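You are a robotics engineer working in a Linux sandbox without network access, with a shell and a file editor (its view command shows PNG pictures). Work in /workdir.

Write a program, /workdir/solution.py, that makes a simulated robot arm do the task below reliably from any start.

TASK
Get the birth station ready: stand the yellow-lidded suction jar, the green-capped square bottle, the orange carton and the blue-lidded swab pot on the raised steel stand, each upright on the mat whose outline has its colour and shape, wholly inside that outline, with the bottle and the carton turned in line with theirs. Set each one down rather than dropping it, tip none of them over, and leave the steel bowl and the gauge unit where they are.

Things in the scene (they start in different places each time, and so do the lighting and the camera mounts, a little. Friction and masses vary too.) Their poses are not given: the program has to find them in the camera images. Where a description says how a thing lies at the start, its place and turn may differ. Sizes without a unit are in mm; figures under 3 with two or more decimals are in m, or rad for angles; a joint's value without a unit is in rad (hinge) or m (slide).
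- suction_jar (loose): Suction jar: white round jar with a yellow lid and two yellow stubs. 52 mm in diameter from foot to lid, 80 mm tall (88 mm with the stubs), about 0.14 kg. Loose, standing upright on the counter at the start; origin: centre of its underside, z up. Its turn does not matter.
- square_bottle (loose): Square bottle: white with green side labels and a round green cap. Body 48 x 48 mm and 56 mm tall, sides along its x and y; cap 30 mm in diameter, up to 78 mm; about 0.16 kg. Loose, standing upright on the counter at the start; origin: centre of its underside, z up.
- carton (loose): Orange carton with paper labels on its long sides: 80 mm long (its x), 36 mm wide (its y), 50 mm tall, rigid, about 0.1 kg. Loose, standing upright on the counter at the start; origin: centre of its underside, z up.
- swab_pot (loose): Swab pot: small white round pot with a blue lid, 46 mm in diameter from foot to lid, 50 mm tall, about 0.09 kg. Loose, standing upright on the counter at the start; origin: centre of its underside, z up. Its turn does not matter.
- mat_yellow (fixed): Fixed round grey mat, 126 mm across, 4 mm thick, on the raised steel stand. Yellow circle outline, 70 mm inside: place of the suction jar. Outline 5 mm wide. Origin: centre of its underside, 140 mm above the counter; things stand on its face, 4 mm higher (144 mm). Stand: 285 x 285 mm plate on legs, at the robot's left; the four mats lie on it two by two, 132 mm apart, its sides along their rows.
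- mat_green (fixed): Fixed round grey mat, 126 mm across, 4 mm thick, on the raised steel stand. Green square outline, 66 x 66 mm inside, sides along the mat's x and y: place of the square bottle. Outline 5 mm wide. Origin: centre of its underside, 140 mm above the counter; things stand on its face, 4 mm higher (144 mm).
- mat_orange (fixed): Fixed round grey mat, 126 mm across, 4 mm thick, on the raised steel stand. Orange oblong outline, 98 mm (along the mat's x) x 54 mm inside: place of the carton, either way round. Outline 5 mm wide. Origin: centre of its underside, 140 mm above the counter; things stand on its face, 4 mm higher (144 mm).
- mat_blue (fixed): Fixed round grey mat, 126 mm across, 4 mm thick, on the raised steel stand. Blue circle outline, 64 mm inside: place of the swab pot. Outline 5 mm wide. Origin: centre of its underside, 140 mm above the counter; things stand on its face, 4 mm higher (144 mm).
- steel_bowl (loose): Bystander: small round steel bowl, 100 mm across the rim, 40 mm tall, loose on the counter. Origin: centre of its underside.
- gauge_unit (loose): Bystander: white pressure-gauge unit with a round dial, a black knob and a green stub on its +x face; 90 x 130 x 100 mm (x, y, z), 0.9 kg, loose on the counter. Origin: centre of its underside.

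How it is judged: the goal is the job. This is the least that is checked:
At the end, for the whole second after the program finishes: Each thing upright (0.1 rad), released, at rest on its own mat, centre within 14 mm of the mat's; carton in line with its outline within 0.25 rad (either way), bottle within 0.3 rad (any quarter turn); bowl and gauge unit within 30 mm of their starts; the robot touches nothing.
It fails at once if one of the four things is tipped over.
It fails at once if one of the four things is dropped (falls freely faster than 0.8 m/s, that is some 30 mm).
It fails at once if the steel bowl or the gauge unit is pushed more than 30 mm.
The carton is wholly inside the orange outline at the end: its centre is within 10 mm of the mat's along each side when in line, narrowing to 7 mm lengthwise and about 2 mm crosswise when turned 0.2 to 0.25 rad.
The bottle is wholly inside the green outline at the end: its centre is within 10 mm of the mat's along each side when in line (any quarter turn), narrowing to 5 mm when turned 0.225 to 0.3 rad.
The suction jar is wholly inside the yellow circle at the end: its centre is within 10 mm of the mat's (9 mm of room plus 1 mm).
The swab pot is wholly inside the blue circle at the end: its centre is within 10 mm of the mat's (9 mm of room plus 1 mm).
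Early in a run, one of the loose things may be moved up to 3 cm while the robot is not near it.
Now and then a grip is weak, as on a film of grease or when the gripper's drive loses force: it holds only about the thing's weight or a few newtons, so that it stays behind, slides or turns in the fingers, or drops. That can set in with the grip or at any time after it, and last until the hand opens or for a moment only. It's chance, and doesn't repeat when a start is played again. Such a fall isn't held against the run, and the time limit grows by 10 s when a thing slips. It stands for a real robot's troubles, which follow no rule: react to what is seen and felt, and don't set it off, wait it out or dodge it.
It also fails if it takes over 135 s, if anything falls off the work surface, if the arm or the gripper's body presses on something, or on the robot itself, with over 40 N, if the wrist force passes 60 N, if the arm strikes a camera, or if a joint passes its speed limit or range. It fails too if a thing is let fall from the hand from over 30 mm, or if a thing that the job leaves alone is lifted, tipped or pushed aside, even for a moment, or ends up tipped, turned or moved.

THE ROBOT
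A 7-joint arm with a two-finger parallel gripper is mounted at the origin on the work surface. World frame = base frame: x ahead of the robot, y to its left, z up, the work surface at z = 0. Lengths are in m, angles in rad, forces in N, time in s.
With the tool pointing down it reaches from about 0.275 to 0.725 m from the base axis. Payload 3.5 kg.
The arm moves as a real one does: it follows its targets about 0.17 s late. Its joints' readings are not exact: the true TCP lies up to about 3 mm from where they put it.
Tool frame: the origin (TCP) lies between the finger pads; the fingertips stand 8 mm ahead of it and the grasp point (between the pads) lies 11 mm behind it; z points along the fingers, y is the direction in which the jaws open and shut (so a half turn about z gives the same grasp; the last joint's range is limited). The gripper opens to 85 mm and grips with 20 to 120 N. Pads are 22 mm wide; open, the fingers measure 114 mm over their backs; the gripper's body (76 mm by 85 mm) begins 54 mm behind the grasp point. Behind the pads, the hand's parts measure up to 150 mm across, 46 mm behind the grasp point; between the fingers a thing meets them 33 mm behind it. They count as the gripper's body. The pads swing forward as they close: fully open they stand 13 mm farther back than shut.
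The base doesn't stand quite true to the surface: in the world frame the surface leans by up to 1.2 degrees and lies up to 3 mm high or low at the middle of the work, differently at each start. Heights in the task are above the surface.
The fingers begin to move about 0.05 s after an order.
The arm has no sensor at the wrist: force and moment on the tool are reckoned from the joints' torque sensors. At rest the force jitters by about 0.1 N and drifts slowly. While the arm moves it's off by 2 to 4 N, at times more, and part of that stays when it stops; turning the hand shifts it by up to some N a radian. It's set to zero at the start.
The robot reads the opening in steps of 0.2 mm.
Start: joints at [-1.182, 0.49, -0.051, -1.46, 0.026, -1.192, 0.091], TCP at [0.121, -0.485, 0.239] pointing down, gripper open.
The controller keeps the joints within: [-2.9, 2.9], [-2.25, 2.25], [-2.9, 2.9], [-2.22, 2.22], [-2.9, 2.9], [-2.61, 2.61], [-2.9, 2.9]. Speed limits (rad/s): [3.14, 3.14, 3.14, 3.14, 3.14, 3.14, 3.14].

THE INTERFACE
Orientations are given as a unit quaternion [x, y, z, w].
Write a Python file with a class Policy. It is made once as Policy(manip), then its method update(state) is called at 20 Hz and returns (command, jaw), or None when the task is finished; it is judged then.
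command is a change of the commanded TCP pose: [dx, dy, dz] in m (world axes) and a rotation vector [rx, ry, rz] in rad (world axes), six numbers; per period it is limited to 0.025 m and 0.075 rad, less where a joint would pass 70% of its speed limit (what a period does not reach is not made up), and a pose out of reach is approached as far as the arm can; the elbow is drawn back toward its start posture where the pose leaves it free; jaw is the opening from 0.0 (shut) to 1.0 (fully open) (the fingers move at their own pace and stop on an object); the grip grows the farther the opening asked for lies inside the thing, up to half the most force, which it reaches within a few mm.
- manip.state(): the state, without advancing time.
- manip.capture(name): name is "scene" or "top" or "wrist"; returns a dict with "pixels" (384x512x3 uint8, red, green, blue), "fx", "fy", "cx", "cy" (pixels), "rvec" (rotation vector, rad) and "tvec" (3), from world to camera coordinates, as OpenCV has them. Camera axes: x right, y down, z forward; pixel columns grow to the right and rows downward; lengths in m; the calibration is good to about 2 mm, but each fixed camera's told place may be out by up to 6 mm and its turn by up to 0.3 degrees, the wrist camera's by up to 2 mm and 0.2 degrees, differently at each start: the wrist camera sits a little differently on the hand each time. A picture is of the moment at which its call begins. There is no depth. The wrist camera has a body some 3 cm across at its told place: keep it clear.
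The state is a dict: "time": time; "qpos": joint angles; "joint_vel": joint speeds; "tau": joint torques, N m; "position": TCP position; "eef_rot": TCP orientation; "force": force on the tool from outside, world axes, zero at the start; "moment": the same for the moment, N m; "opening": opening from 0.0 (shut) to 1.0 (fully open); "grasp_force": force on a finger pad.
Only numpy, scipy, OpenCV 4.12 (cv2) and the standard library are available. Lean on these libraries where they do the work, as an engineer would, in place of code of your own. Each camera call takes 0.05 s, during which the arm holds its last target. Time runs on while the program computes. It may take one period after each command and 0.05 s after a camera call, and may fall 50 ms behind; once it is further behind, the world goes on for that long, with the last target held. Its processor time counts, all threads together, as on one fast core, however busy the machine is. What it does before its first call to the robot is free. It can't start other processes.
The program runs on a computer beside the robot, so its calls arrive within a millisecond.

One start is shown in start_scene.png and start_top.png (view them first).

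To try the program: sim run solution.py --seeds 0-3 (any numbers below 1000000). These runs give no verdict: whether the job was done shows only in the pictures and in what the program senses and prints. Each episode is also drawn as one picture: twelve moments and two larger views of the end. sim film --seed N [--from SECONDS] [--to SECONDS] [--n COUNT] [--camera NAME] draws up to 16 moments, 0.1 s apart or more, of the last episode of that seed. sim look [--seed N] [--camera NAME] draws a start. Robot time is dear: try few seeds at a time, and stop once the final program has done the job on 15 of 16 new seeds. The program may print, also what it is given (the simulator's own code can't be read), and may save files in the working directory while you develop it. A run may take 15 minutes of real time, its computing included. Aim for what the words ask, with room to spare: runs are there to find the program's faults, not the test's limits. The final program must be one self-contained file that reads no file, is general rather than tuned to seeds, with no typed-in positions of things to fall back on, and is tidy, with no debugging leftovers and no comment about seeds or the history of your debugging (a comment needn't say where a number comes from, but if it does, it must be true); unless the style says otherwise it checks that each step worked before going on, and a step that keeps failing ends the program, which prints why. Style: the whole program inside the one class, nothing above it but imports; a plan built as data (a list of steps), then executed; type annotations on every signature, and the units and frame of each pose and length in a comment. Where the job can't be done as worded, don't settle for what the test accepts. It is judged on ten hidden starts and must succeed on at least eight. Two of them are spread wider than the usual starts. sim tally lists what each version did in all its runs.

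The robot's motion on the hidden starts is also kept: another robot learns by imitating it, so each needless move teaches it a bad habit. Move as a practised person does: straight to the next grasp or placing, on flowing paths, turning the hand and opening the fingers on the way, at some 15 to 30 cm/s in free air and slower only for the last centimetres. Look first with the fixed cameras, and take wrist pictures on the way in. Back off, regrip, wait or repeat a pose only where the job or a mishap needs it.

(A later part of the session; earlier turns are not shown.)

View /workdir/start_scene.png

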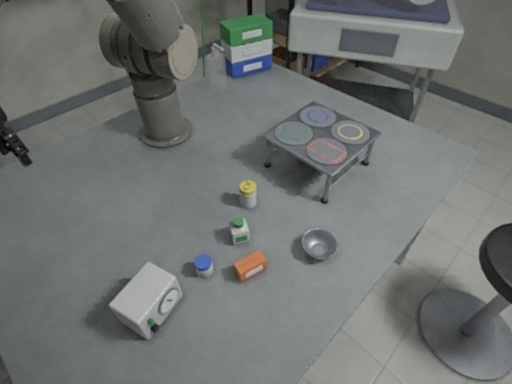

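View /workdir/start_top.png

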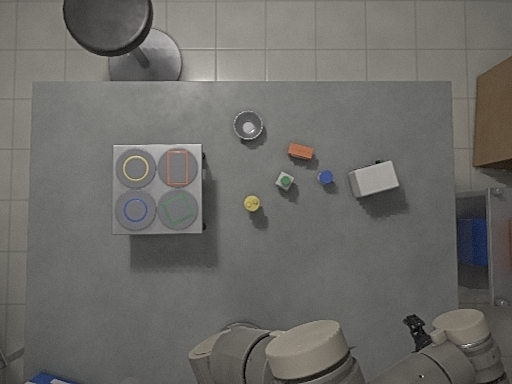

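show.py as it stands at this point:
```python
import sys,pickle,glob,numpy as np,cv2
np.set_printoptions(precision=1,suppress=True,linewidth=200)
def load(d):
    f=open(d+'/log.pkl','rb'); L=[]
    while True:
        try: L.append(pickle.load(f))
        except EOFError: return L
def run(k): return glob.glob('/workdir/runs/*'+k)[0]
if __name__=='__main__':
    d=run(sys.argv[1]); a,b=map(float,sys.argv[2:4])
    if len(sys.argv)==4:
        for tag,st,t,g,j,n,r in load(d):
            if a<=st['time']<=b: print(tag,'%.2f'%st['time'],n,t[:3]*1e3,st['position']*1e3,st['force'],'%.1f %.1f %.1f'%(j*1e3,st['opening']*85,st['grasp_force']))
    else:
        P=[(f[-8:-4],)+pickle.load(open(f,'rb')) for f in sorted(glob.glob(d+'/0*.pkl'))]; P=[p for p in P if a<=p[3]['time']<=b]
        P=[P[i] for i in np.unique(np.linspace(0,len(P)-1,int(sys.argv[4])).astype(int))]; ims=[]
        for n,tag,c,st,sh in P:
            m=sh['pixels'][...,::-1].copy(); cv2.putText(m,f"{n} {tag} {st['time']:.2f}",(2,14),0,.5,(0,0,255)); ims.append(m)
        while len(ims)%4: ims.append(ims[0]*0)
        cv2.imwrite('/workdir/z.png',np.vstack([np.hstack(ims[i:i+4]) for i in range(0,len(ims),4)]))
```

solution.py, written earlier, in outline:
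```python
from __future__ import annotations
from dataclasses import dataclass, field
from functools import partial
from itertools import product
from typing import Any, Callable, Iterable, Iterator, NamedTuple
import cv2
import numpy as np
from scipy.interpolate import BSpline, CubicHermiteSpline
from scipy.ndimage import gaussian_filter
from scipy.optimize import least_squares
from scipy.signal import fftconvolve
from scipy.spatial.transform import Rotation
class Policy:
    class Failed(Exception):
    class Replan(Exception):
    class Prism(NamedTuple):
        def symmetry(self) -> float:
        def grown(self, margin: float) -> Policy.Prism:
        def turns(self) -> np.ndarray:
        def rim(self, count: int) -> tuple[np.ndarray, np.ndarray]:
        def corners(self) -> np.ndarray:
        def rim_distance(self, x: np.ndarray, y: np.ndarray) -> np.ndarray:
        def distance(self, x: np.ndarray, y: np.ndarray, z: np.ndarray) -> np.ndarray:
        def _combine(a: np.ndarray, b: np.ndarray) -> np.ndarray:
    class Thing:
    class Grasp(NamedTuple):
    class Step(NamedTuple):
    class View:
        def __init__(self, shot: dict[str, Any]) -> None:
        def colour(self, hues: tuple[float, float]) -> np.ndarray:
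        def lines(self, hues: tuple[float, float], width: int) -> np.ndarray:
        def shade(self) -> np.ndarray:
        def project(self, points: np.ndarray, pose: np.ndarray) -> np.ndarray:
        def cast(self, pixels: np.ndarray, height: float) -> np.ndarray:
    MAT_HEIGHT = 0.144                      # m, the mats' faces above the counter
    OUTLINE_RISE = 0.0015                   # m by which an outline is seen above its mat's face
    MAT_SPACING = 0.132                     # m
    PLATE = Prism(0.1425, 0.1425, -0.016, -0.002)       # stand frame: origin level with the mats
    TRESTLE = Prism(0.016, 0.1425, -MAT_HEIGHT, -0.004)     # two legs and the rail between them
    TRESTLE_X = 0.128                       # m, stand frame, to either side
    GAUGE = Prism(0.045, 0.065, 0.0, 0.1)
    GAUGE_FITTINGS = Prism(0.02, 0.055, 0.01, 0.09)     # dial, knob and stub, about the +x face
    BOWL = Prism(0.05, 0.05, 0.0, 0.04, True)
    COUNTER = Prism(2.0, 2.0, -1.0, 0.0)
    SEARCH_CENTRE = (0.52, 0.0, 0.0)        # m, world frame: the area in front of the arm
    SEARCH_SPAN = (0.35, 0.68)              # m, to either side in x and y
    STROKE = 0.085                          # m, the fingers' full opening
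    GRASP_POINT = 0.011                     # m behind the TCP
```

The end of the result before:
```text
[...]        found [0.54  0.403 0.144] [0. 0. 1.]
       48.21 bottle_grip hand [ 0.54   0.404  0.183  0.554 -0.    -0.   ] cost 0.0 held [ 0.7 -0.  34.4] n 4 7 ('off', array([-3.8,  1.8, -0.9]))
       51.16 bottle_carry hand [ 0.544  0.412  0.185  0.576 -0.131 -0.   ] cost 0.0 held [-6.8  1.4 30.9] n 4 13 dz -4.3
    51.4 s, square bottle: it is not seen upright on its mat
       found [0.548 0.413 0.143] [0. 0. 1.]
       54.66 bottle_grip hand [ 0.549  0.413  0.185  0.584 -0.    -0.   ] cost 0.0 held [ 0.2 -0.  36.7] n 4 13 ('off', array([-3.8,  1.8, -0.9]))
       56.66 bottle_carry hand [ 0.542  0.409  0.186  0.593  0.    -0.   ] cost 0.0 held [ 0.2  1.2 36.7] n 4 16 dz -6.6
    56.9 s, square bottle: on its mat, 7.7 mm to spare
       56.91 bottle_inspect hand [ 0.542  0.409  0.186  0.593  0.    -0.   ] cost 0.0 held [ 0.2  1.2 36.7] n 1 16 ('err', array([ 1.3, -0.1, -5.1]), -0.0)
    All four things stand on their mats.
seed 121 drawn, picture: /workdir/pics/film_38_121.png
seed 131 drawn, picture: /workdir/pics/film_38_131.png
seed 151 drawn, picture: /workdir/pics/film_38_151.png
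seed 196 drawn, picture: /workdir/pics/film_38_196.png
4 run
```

```bash
cd /workdir && python3 show.py 435626875 4.2 10 | cut -c1-150; python3 show.py 435626875 5.3 12 16
```

View /workdir/z.png

```text
jar_grip 4.22 15 [ 530.3 -166.8   48.9] [ 528.7 -167.6   51.3] [ 1.   1.1 -0.6] 40.0 77.9 0.0
jar_grip 4.32 15 [ 530.3 -166.8   48.9] [ 529.  -167.3   50.8] [ 1.5  2.3 -1.2] 40.0 65.4 0.0
jar_grip 4.37 15 [ 530.3 -166.8   48.9] [ 529.5 -167.3   50.8] [ 1.7  1.9 -0.7] 40.0 58.2 0.0
jar_grip 4.42 15 [ 530.3 -166.8   48.9] [ 530.  -167.4   50.9] [-2.5  6.6 48.8] 40.0 50.9 42.2
jar_grip 4.47 15 [ 530.3 -166.8   48.9] [ 531.  -167.5   51.4] [-0.3  2.1 -1.6] 40.0 50.6 62.4
jar_carry 4.52 15 [ 530.3 -166.8   49.6] [ 531.1 -167.6   51.1] [0.2 2.8 7.4] 40.0 50.6 63.2
jar_carry 4.57 16 [ 530.4 -166.8   55.7] [ 531.1 -167.6   51.1] [-2.   3.1 13.1] 40.0 50.6 63.7
jar_carry 4.67 16 [ 530.4 -166.8   61.1] [ 531.2 -167.5   50.7] [0.1 1.4 5.1] 40.0 50.6 64.4
find 4.72 16 [ 531.1 -167.6   51.1] [ 530.7 -167.2   50.5] [ 1.   1.1 -2.5] 78.0 51.3 14.3
find 4.77 16 [ 531.1 -167.6   51.1] [ 529.4 -166.5   51.1] [ 0.8  0.8 -4.5] 78.0 51.5 10.0
find 4.82 16 [ 531.1 -167.6   51.1] [ 529.2 -166.5   53. ] [ 0.5  1.5 -2.3] 78.0 57.2 0.0
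find 4.87 16 [ 531.1 -167.6   51.1] [ 530.7 -167.2   54. ] [ 2.1  1.  -1.3] 78.0 64.4 0.0
find 4.92 16 [ 531.1 -167.6   51.1] [ 530.6 -167.4   53.4] [ 0.7  1.8 -2.6] 78.0 71.5 0.0
find 4.97 16 [ 531.1 -167.6   51.1] [ 530.9 -167.7   53.1] [ 0.9  2.1 -1.9] 78.0 77.4 0.0
jar_reach 5.02 17 [ 530.5 -167.8   50.7] [ 530.9 -167.6   52.6] [ 0.2  2.3 -2.6] 78.0 77.9 0.0
jar_reach 5.12 18 [ 528.5 -168.6   49.3] [ 530.8 -167.5   51.9] [ 0.5  1.1 -1.9] 78.0 77.9 0.0
jar_reach 5.22 18 [ 528.5 -168.6   49.3] [ 530.8 -167.6   51.5] [ 0.7  0.9 -1.9] 78.0 77.9 0.0
jar_grip 5.27 18 [ 528.6 -168.7   49.5] [ 531.  -167.7   51.3] [ 0.3  1.8 -1.6] 40.0 77.9 0.0
jar_grip 5.32 19 [ 528.6 -168.7   49.5] [ 531.3 -168.2   51.2] [ 1.5  1.  -1.2] 40.0 77.9 0.0
jar_grip 5.42 19 [ 528.6 -168.7   49.5] [ 530.2 -168.9   50.5] [ 2.   1.2 -1.2] 40.0 65.4 0.0
jar_grip 5.47 19 [ 528.6 -168.7   49.5] [ 529.5 -168.9   50.1] [ 1.9  1.7 -1.4] 40.0 58.2 0.0
jar_grip 5.52 19 [ 528.6 -168.7   49.5] [ 529.3 -168.8   50. ] [-2.2  5.  48.1] 40.0 50.9 43.3
jar_grip 5.57 19 [ 528.6 -168.7   49.5] [ 529.6 -168.9   50.5] [ 1.8  0.9 -1.6] 40.0 50.6 62.4
jar_carry 5.62 19 [ 528.6 -168.7   50.2] [ 529.5 -168.9   50.3] [3.  1.2 8.2] 40.0 50.6 63.3
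jar_carry 5.67 20 [ 528.7 -168.7   56.2] [ 529.4 -168.9   50.3] [2.3 0.7 8.4] 40.0 50.6 63.3
jar_carry 5.77 20 [ 528.7 -168.6   61.5] [ 529.1 -168.9   50.3] [2.9 0.4 7.3] 40.0 50.6 63.4
jar_carry 5.82 20 [ 528.8 -168.6   67.9] [ 528.8 -168.8   50.3] [3.6 0.1 4.8] 40.0 50.6 63.4
jar_carry 5.87 21 [ 528.8 -168.4   78.5] [ 526.9 -168.1   50.6] [ 1.6 -0.3 -3.5] 40.0 50.6 62.5
jar_carry 5.97 21 [ 528.5 -166.6   82.6] [ 525.5 -167.5   57.6] [ 1.7  1.2 -5.2] 40.0 50.6 62.5
jar_carry 6.02 21 [ 527.4 -162.1   86.5] [ 526.9 -168.    62.9] [ 1.9  1.9 -5.2] 40.0 50.6 62.5
jar_carry 6.07 22 [ 524.1 -147.9   94.4] [ 527.4 -168.1   68.6] [ 1.7  0.6 -5.8] 40.0 50.6 62.5
jar_carry 6.17 22 [ 521.9 -138.6   98.9] [ 528.7 -166.2   80.2] [ 1.9  0.1 -3.8] 40.0 50.6 62.5
jar_carry 6.22 22 [ 519.4 -127.8  103.6] [ 529.1 -163.6   84.2] [ 2.1 -0.1 -3.4] 40.0 50.6 62.5
jar_carry 6.27 23 [ 513.5 -102.9  113.9] [ 527.7 -158.4   88.4] [ 0.8 -2.4 -5.8] 40.0 50.6 62.5
jar_carry 6.37 23 [510.4 -90.2 118.9] [ 523.8 -139.6   97.4] [-0.5  1.6 -2.3] 40.0 50.6 62.5
jar_carry 6.42 23 [507.4 -77.4 123.8] [ 521.9 -131.6  101.2] [ 2.8 -2.9 -4.3] 40.0 50.6 62.5
jar_carry 6.47 24 [501.3 -51.8 133.3] [ 518.3 -122.1  105.6] [ 0.4 -2.4 -6. ] 40.0 50.6 62.5
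jar_carry 6.57 24 [498.2 -38.9 138. ] [513.3 -94.  117. ] [ 0.7  1.8 -3.3] 40.0 50.6 62.5
jar_carry 6.62 24 [495.2 -26.  142.6] [511.  -83.7 121.4] [ 1.4 -1.7 -4.9] 40.0 50.6 62.5
jar_carry 6.67 25 [489.   -0.2 151.7] [506.9 -72.9 125.9] [ 0.9 -2.7 -5.1] 40.0 50.6 62.5
jar_carry 6.77 25 [486.   12.7 156.2] [501.  -43.3 136.6] [ 0.5  3.2 -4.1] 40.0 50.6 62.5
jar_carry 6.82 25 [482.9  25.6 160.7] [498.3 -32.8 140.7] [ 2.1  0.2 -2.4] 40.0 50.6 62.5
jar_carry 6.87 26 [476.7  51.5 169.5] [494.3 -21.7 144.9] [ 1. -2. -5.] 40.0 50.6 62.5
jar_carry 6.97 26 [473.7  64.5 173.9] [488.1   8.1 155. ] [ 1.8  2.7 -5.6] 40.0 50.6 62.5
jar_carry 7.02 26 [470.6  77.4 178.3] [485.3  18.1 159. ] [ 4.7 -1.4 -3.5] 40.0 50.6 62.5
jar_carry 7.07 27 [464.4 103.4 186.9] [481.4  29.4 163. ] [ 1.4 -3.  -3.3] 40.0 50.6 62.5
jar_carry 7.17 27 [461.3 116.4 191.2] [474.9  59.1 172.7] [ 0.7  3.1 -4.1] 40.0 50.6 62.5
jar_carry 7.22 27 [458.2 129.4 195.4] [472.3  69.3 176.5] [ 2.6  0.5 -4.7] 40.0 50.6 62.5
jar_carry 7.27 28 [437.5 147.6 207.1] [467.8  80.7 180.1] [ 2.4 -1.3 -4.7] 40.0 50.6 62.5
jar_carry 7.37 28 [431.2 159.  211.9] [460.3 110.2 188.7] [ 0.9  3.4 -2.9] 40.0 50.6 62.5
jar_carry 7.42 28 [425.7 170.8 216.4] [457.1 120.6 192.4] [ 3.5  1.3 -4.6] 40.0 50.6 62.5
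jar_carry 7.47 29 [422.5 183.2 234. ] [450.7 130.4 197.2] [ 2.1 -0.4 -3.7] 40.0 50.6 62.5
jar_carry 7.57 29 [420.5 191.5 239.3] [435.6 155.5 209.9] [ 0.6  0.9 -4.5] 40.0 50.6 62.5
jar_carry 7.62 29 [418.5 199.5 243.5] [429.9 163.5 214.9] [ 2.   2.1 -3.4] 40.0 50.6 62.5
jar_carry 7.67 30 [418.6 201.8 247.7] [424.5 170.4 221.1] [ 0.3 -0.9 -5.3] 40.0 50.6 62.5
jar_carry 7.77 30 [416.9 209.3 250.1] [420.2 188.2 235.5] [ 2.1  3.  -2.7] 40.0 50.6 62.5
jar_carry 7.82 30 [415.4 215.9 251.9] [419.2 194.3 239.9] [ 2.6  3.1 -2.2] 40.0 50.6 62.5
jar_carry 7.87 31 [413.3 226.5 253.2] [418.3 197.7 243. ] [ 1.4 -0.1 -3.1] 40.0 50.6 62.5
jar_carry 7.97 31 [412.5 230.1 252.6] [416.4 207.1 248. ] [ 1.7  2.4 -3.3] 40.0 50.6 62.5
jar_carry 8.02 31 [412.  232.5 250.2] [416.  212.1 250.3] [ 0.8 -0.6 -3.3] 40.0 50.6 62.5
jar_carry 8.07 32 [412.4 233.3 239. ] [415.2 217.4 251.5] [ 1.1  0.2 -3.9] 40.0 50.6 62.5
jar_carry 8.17 32 [412.4 233.5 233.2] [413.2 227.7 250.9] [ 1.1  2.6 -3.7] 40.0 50.6 62.5
jar_carry 8.22 32 [412.5 233.6 228.8] [412.4 230.  249.3] [ 0.6  0.  -1.6] 40.0 50.6 62.5
jar_carry 8.27 33 [412.7 235.3 222.6] [413.4 232.8 245.9] [ 1.   2.2 -1.3] 40.0 50.6 62.5
jar_carry 8.37 33 [412.7 235.7 221.9] [412.9 233.7 234.8] [ 2.   0.9 -4.1] 40.0 50.6 62.5
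jar_carry 8.42 33 [412.7 235.7 221.1] [412.4 232.7 230.6] [ 1.5  0.6 -3.5] 40.0 50.6 62.5
jar_carry 8.47 33 [412.7 235.7 220.3] [412.5 233.2 227.2] [ 1.2 -0.  -3.8] 40.0 50.6 62.5
jar_carry 8.52 33 [412.7 235.7 219.5] [412.5 234.3 224.4] [ 0.   0.5 -3.3] 40.0 50.6 62.5
jar_carry 8.57 33 [412.7 235.7 218.7] [412.5 235.  222.6] [ 1.4 -0.  -2.7] 40.0 50.6 62.5
jar_carry 8.62 33 [412.7 235.7 217.9] [412.7 235.5 221.5] [ 1.3 -0.1 -2.7] 40.0 50.6 62.5
jar_carry 8.67 33 [412.7 235.7 217.1] [412.8 235.7 220.6] [ 1.3 -0.  -3. ] 40.0 50.6 62.5
jar_carry 8.72 33 [412.7 235.7 216.3] [412.9 235.9 219.9] [ 0.8  0.9 -3.5] 40.0 50.6 62.5
jar_carry 8.77 33 [412.7 235.7 215.5] [412.9 235.9 219. ] [ 1.2  2.1 -3.1] 40.0 50.6 62.5
jar_carry 8.82 33 [412.7 235.7 214.7] [412.8 236.  218.2] [ 1.9  2.3 -3.4] 40.0 50.6 62.5
jar_carry 8.87 33 [412.7 235.7 213.9] [412.8 236.  217.3] [ 1.   2.  -4.2] 40.0 50.6 62.5
jar_carry 8.92 33 [412.7 235.7 213.1] [412.7 236.  216.5] [ 1.6  2.1 -4.2] 40.0 50.6 62.5
jar_carry 8.97 33 [412.7 235.7 212.3] [412.7 236.  215.6] [ 1.1  1.3 -3.7] 40.0 50.6 62.5
jar_carry 9.02 33 [412.7 235.7 211.5] [412.6 236.  214.8] [ 1.3  1.7 -3.9] 40.0 50.6 62.5
jar_carry 9.07 33 [412.7 235.7 210.7] [412.6 235.9 213.9] [ 2.4  1.9 -1.8] 40.0 50.6 62.5
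jar_carry 9.12 33 [412.7 235.7 209.9] [412.6 235.9 213.1] [ 2.1  1.  -1.8] 40.0 50.6 62.5
jar_carry 9.17 33 [412.7 235.7 209.1] [412.6 235.9 212.3] [ 1.6  0.8 -1.6] 40.0 50.6 62.5
jar_carry 9.22 33 [412.7 235.7 208.3] [412.6 235.9 211.5] [ 1.9  1.6 -1.3] 40.0 50.6 62.5
jar_carry 9.27 33 [412.7 235.7 207.5] [412.6 235.9 210.8] [ 1.7  1.6 -1. ] 40.0 50.6 62.5
jar_carry 9.32 33 [412.7 235.7 206.7] [412.6 235.8 210. ] [ 2.1  1.2 -1.3] 40.0 50.6 62.5
jar_release 9.37 33 [412.7 235.7 209.2] [412.6 235.8 209.2] [ 1.9  1.  -0.5] 78.0 50.6 62.5
jar_release 9.42 34 [412.7 235.7 209.2] [412.6 235.8 208.4] [ 1.6  0.9 -1.1] 78.0 50.6 62.5
jar_release 9.52 34 [412.7 235.7 209.2] [412.4 235.5 207.9] [2.1 2.  0.3] 78.0 63.5 0.0
jar_release 9.57 34 [412.7 235.7 209.2] [412.4 235.4 208.1] [ 1.7  2.2 -0.1] 78.0 70.5 0.0
find 9.62 35 [412.7 235.7 209.2] [412.1 235.3 208.1] [ 1.6  2.4 -0.5] 78.0 77.0 0.0
find 9.72 35 [412.7 235.7 209.2] [412.4 235.5 208.9] [ 1.1  2.5 -0.3] 78.0 77.9 0.0
find 9.77 35 [412.7 235.7 209.2] [412.6 235.6 209.1] [ 0.9  2.3 -0.4] 78.0 77.9 0.0
find 9.82 35 [412.7 235.7 209.2] [412.7 235.7 209.1] [ 0.9  2.1 -0.8] 78.0 77.9 0.0
find 9.87 35 [412.7 235.7 209.2] [412.7 235.8 209.2] [ 0.8  2.3 -0.9] 78.0 77.9 0.0
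find 9.92 35 [412.7 235.7 209.2] [412.7 235.8 209.2] [ 0.8  2.2 -0.9] 78.0 77.9 0.0
find 9.97 38 [412.7 235.7 209.9] [412.7 235.8 209.2] [ 0.9  2.1 -0.9] 78.0 77.9 0.0
```

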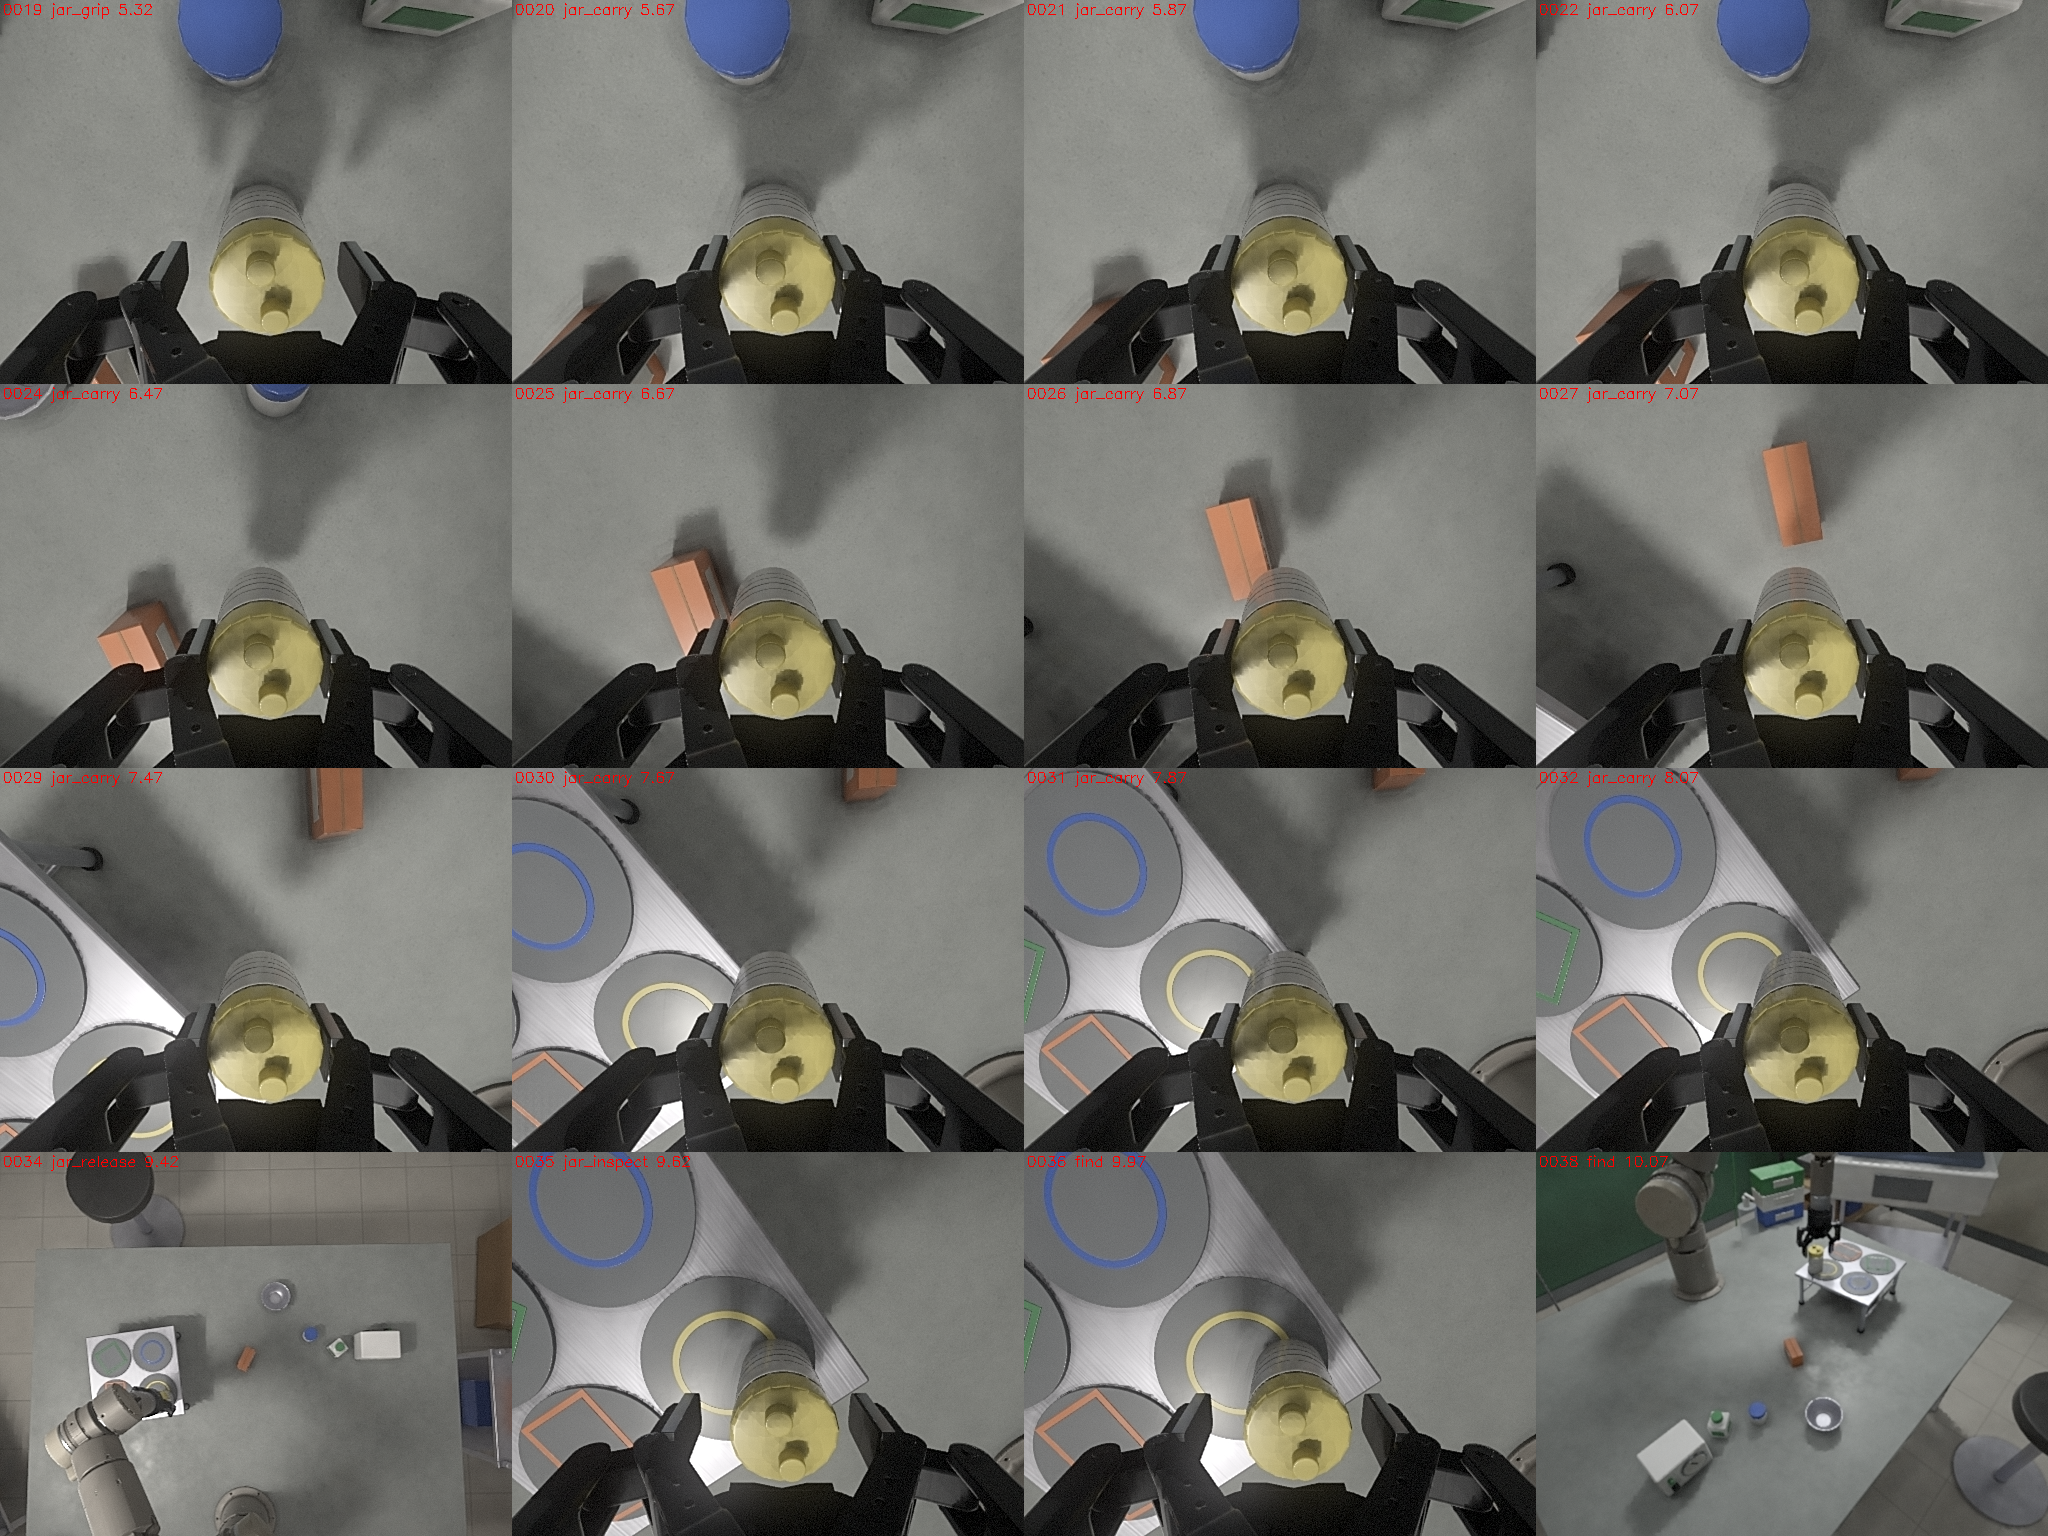

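```bash
cd /workdir && cat > t13.py <<'E'
import sys,pickle,glob,numpy as np,cv2
from solution import Policy
from show import run
from scipy.spatial.transform import Rotation as R
p=Policy(None); ims=[]; d=run(sys.argv[1]); mat=np.array(eval(sys.argv[2]))
for n in sys.argv[3:]:
    tag,c,st,sh=pickle.load(open(f'{d}/{int(n):04d}.pkl','rb')); name,act=tag.split('_')
    t=[t for t in p.things if t.name.endswith(name)][0]; v=p.View(sh)
    M=R.from_quat(st['eef_rot']).as_matrix(); g=st['position']-0.011*M[:,2]
    t.pose=p._pose(g-(0,0,t.grip_height),np.arctan2(M[1,0],M[0,0])); t.mat=p._pose(mat[:3],mat[3])
    px=p._outline_pixels(v,t,0.016).astype(int); print(n,len(px))
    m=sh['pixels'][...,::-1].copy(); m[px[:,1],px[:,0]]=(0,0,255)
    rim=t.outline.rim(24)[0]; cv2.polylines(m,[v.project(np.c_[rim,np.zeros(24)],t.mat).astype(np.int32)],True,(255,0,0),1)
    ims.append(m)
while len(ims)%4: ims.append(ims[0]*0)
cv2.imwrite('/workdir/z.png',np.vstack([np.hstack(ims[i:i+4]) for i in range(0,len(ims),4)]))
E
python3 t13.py 435626875 "(0.429,0.262,0.146,0)" 26 27 28 29 30 31 32 33
```

View /workdir/z.png

```text
26 0
27 0
28 205
29 370
30 1034
31 1043
32 967
33 1022
```

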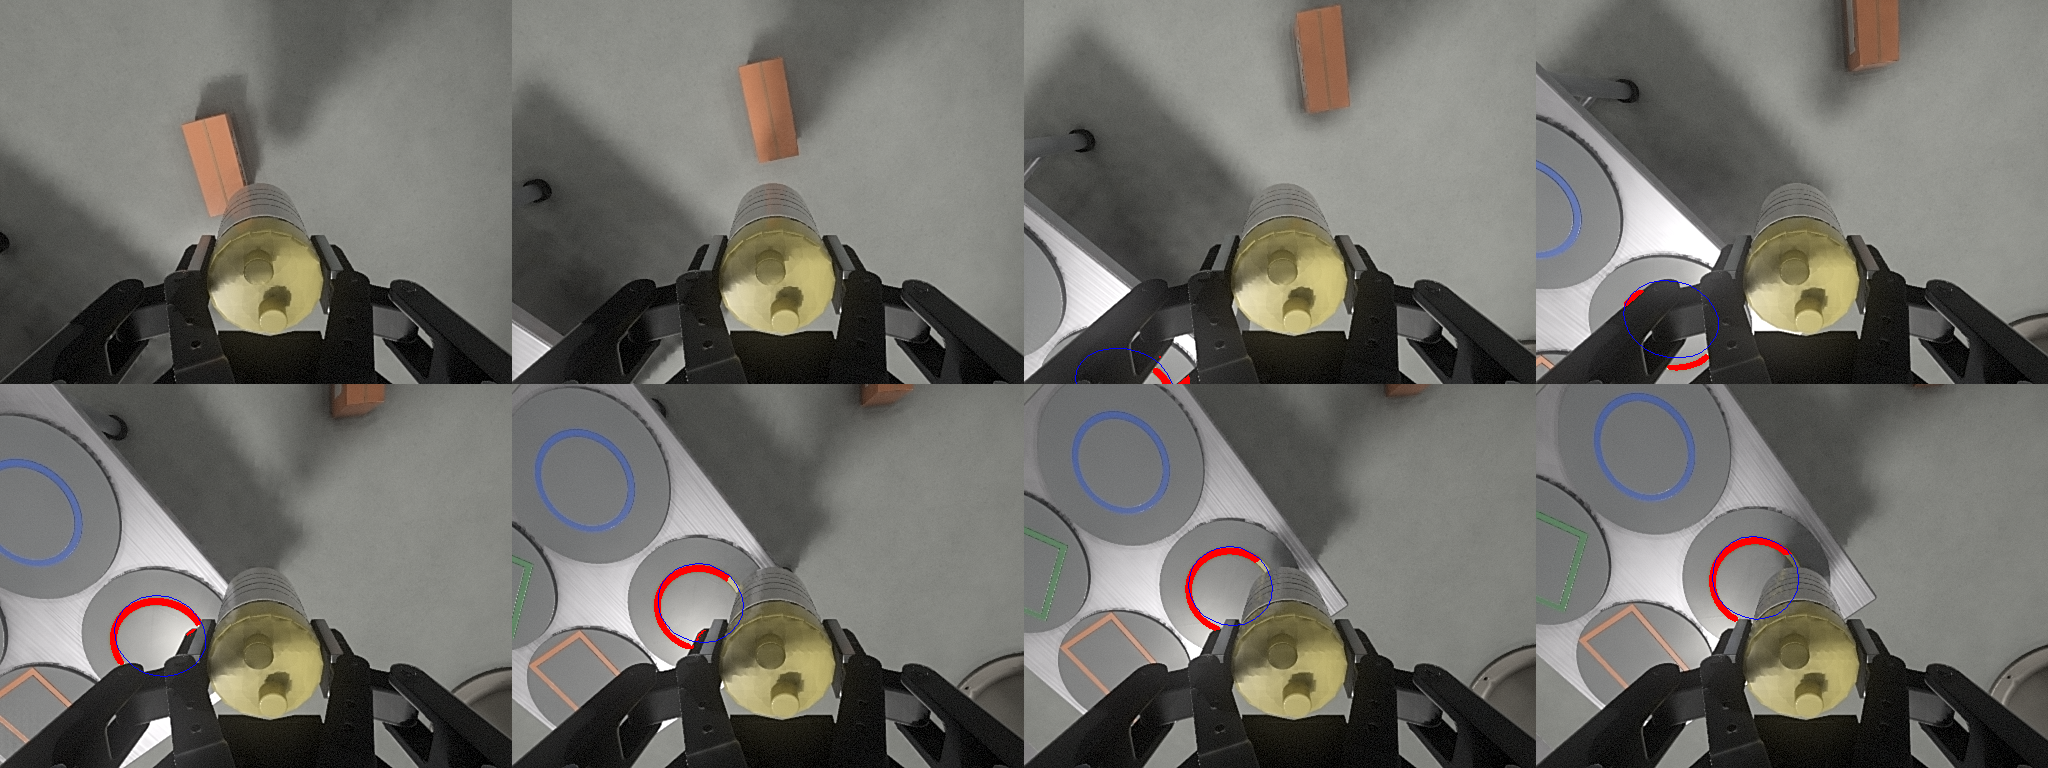

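```bash
cd /workdir && python3 show.py 435626875 42.7 44 | cut -c1-150; echo; python3 show.py 435626875 55.6 57 | cut -c1-150; python3 show.py 435626875 41.5 57 16
```

View /workdir/z.png

```text
bottle_carry 42.76 164 [539.8 408.  199. ] [535.9 405.2 210.3] [ 1.4  0.9 -3.9] 36.0 46.6 64.6
bottle_carry 42.81 164 [540.3 408.4 198.5] [535.9 405.4 206.1] [ 1.6  0.1 -4.3] 36.0 46.6 64.6
bottle_carry 42.86 165 [541.6 409.2 198.5] [536.8 406.3 203.6] [ 0.6 -0.4 -2.9] 36.0 46.6 64.6
bottle_carry 42.96 165 [541.6 409.2 197.7] [538.4 408.  198.6] [ 0.8  0.5 -1.9] 36.0 46.6 64.6
bottle_carry 43.01 165 [541.6 409.2 196.9] [539.1 408.7 197.4] [ 0.6  0.2 -3.2] 36.0 46.6 64.6
bottle_carry 43.06 165 [541.6 409.2 196.1] [540.1 409.5 196.9] [-0.4 -0.5 -4.1] 36.0 46.6 64.6
bottle_carry 43.11 165 [541.6 409.2 195.3] [541.1 409.7 196.5] [-0.1 -0.7 -3.2] 36.0 46.6 64.6
bottle_carry 43.16 165 [541.6 409.2 194.5] [541.7 409.8 196. ] [-0.1 -1.3 -3.3] 36.0 46.6 64.6
bottle_carry 43.21 165 [541.6 409.2 193.7] [542.3 409.9 195.6] [ 0.4 -0.7 -2.9] 36.0 46.6 64.6
bottle_carry 43.26 165 [541.6 409.2 192.9] [543.  410.1 195.4] [ 0.4 -0.8 -3.1] 36.0 46.6 64.6
bottle_carry 43.31 165 [541.6 409.2 192.1] [543.4 410.1 195.1] [ 0.2 -0.5 -3.7] 36.0 46.6 64.6
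bottle_carry 43.36 165 [541.6 409.2 191.3] [543.3 409.9 194.2] [ 1.2 -0.9 -3.6] 36.0 46.6 64.6
bottle_carry 43.41 165 [541.6 409.2 190.5] [542.8 409.7 193.1] [ 1.1  0.3 -4.1] 36.0 46.6 64.6
bottle_carry 43.46 165 [541.6 409.2 189.7] [542.8 409.7 192.8] [1.6 0.9 0.3] 36.0 46.6 65.0
bottle_release 43.51 165 [541.6 409.2 192.8] [542.8 409.7 192.8] [-1.6  0.8 12. ] 74.0 46.6 66.4
bottle_release 43.56 165 [541.6 409.2 192.8] [542.8 409.7 192.8] [-3.5  0.6 19. ] 74.0 46.6 67.3
bottle_release 43.61 165 [541.6 409.2 192.8] [542.5 409.6 190.9] [ 2.   0.6 -1. ] 74.0 52.5 0.0
bottle_release 43.66 165 [541.6 409.2 192.8] [541.7 409.1 189.2] [ 1.6 -0.4 -2.7] 74.0 59.7 0.0
bottle_release 43.71 165 [541.6 409.2 192.8] [542.1 409.5 190.2] [ 1.4 -0.5 -2.3] 74.0 66.9 0.0
find 43.76 166 [541.6 409.2 192.8] [542.3 409.5 190.9] [ 1.8 -0.2 -2.2] 74.0 73.2 0.0
find 43.86 166 [541.6 409.2 192.8] [541.4 409.  189.6] [ 1.  -0.3 -3. ] 74.0 74.0 0.0
find 43.91 166 [541.6 409.2 192.8] [541.7 409.2 190.5] [ 1.  -0.9 -2.2] 74.0 74.0 0.0
find 43.96 166 [541.6 409.2 192.8] [541.8 409.2 191. ] [ 1.  -0.6 -2. ] 74.0 74.0 0.0

bottle_carry 55.61 198 [542.3 409.  199.6] [542.7 408.7 219.5] [-0.3  4.9 -4.3] 36.0 47.0 64.0
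bottle_carry 55.66 198 [542.3 409.  198.3] [542.3 408.2 215. ] [-0.6  3.7 -3.2] 36.0 47.0 64.0
bottle_carry 55.71 198 [542.3 409.  197.5] [542.6 408.4 210.6] [-1.1  3.  -1.7] 36.0 47.0 64.0
bottle_carry 55.76 198 [542.3 409.  196.7] [542.6 408.3 205.8] [-1.5  2.3 -2.2] 36.0 47.0 64.0
bottle_carry 55.81 198 [542.3 409.  195.9] [542.1 408.1 202. ] [-0.5  1.1 -2.5] 36.0 47.0 64.0
bottle_carry 55.86 198 [542.3 409.  195.1] [541.9 408.2 199.6] [ 0.1  2.2 -2.5] 36.0 47.0 64.0
bottle_carry 55.91 198 [542.3 409.  194.3] [542.1 408.5 198.3] [-0.4  3.  -3.2] 36.0 47.0 64.0
bottle_carry 55.96 198 [542.3 409.  193.5] [542.3 408.8 197.5] [-1.1  2.7 -2.9] 36.0 47.0 64.0
bottle_carry 56.01 198 [542.3 409.  192.7] [542.5 409.  196.8] [-0.4  2.  -2.8] 36.0 47.0 64.0
bottle_carry 56.06 198 [542.3 409.  191.9] [542.5 409.1 195.9] [-0.6  1.7 -3. ] 36.0 47.0 64.0
bottle_carry 56.11 198 [542.3 409.  191.1] [542.5 409.1 195. ] [-1.4  1.7 -3.4] 36.0 47.0 64.0
bottle_carry 56.16 198 [542.3 409.  190.3] [542.4 409.1 194. ] [-0.8  1.9 -3.2] 36.0 47.0 64.0
bottle_carry 56.21 198 [542.3 409.  189.5] [542.3 409.1 193.1] [-0.7  2.1 -3.1] 36.0 47.0 64.0
bottle_carry 56.26 198 [542.3 409.  188.7] [542.3 409.  192.1] [-0.5  1.6 -2.8] 36.0 47.0 64.0
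bottle_carry 56.31 198 [542.3 409.  187.9] [542.2 409.  191.3] [ 0.4  2.6 -3.4] 36.0 47.0 64.0
bottle_carry 56.36 198 [542.3 409.  187.1] [542.2 409.  190.4] [ 0.2  2.1 -3.6] 36.0 47.0 64.0
bottle_carry 56.41 198 [542.3 409.  186.3] [542.2 409.  189.6] [ 0.1  2.6 -3.2] 36.0 47.0 64.0
bottle_carry 56.46 198 [542.3 409.  185.5] [542.2 409.  188.8] [ 0.1  2.3 -2.2] 36.0 47.0 64.0
bottle_carry 56.51 198 [542.3 409.  184.7] [542.2 409.  188. ] [-0.3  1.6 -0.6] 36.0 47.0 64.0
bottle_carry 56.56 198 [542.3 409.  183.9] [542.2 409.  187.2] [ 0.4  1.4 -1.1] 36.0 47.0 64.0
bottle_carry 56.61 198 [542.3 409.  183.1] [542.2 409.  186.4] [ 1.2  2.4 -1.7] 36.0 47.0 64.0
bottle_release 56.66 198 [542.3 409.  185.6] [542.2 408.9 185.6] [ 1.4  2.7 -1.3] 74.0 47.0 64.0
bottle_release 56.71 198 [542.3 409.  185.6] [542.5 409.1 185.6] [0.3 2.9 5. ] 74.0 47.0 64.7
bottle_release 56.76 198 [542.3 409.  185.6] [542.5 409.  184.9] [ 0.9  2.6 -1.7] 74.0 52.8 0.0
bottle_release 56.81 198 [542.3 409.  185.6] [542.3 408.9 184.5] [ 0.1  2.5 -1.9] 74.0 60.1 0.0
bottle_release 56.86 198 [542.3 409.  185.6] [542.4 409.  184.8] [ 0.6  2.3 -1.5] 74.0 67.1 0.0
bottle_inspect 56.91 199 [542.3 409.  186.4] [542.3 409.1 184.9] [ 1.1  2.5 -0.9] 74.0 73.4 0.0
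```

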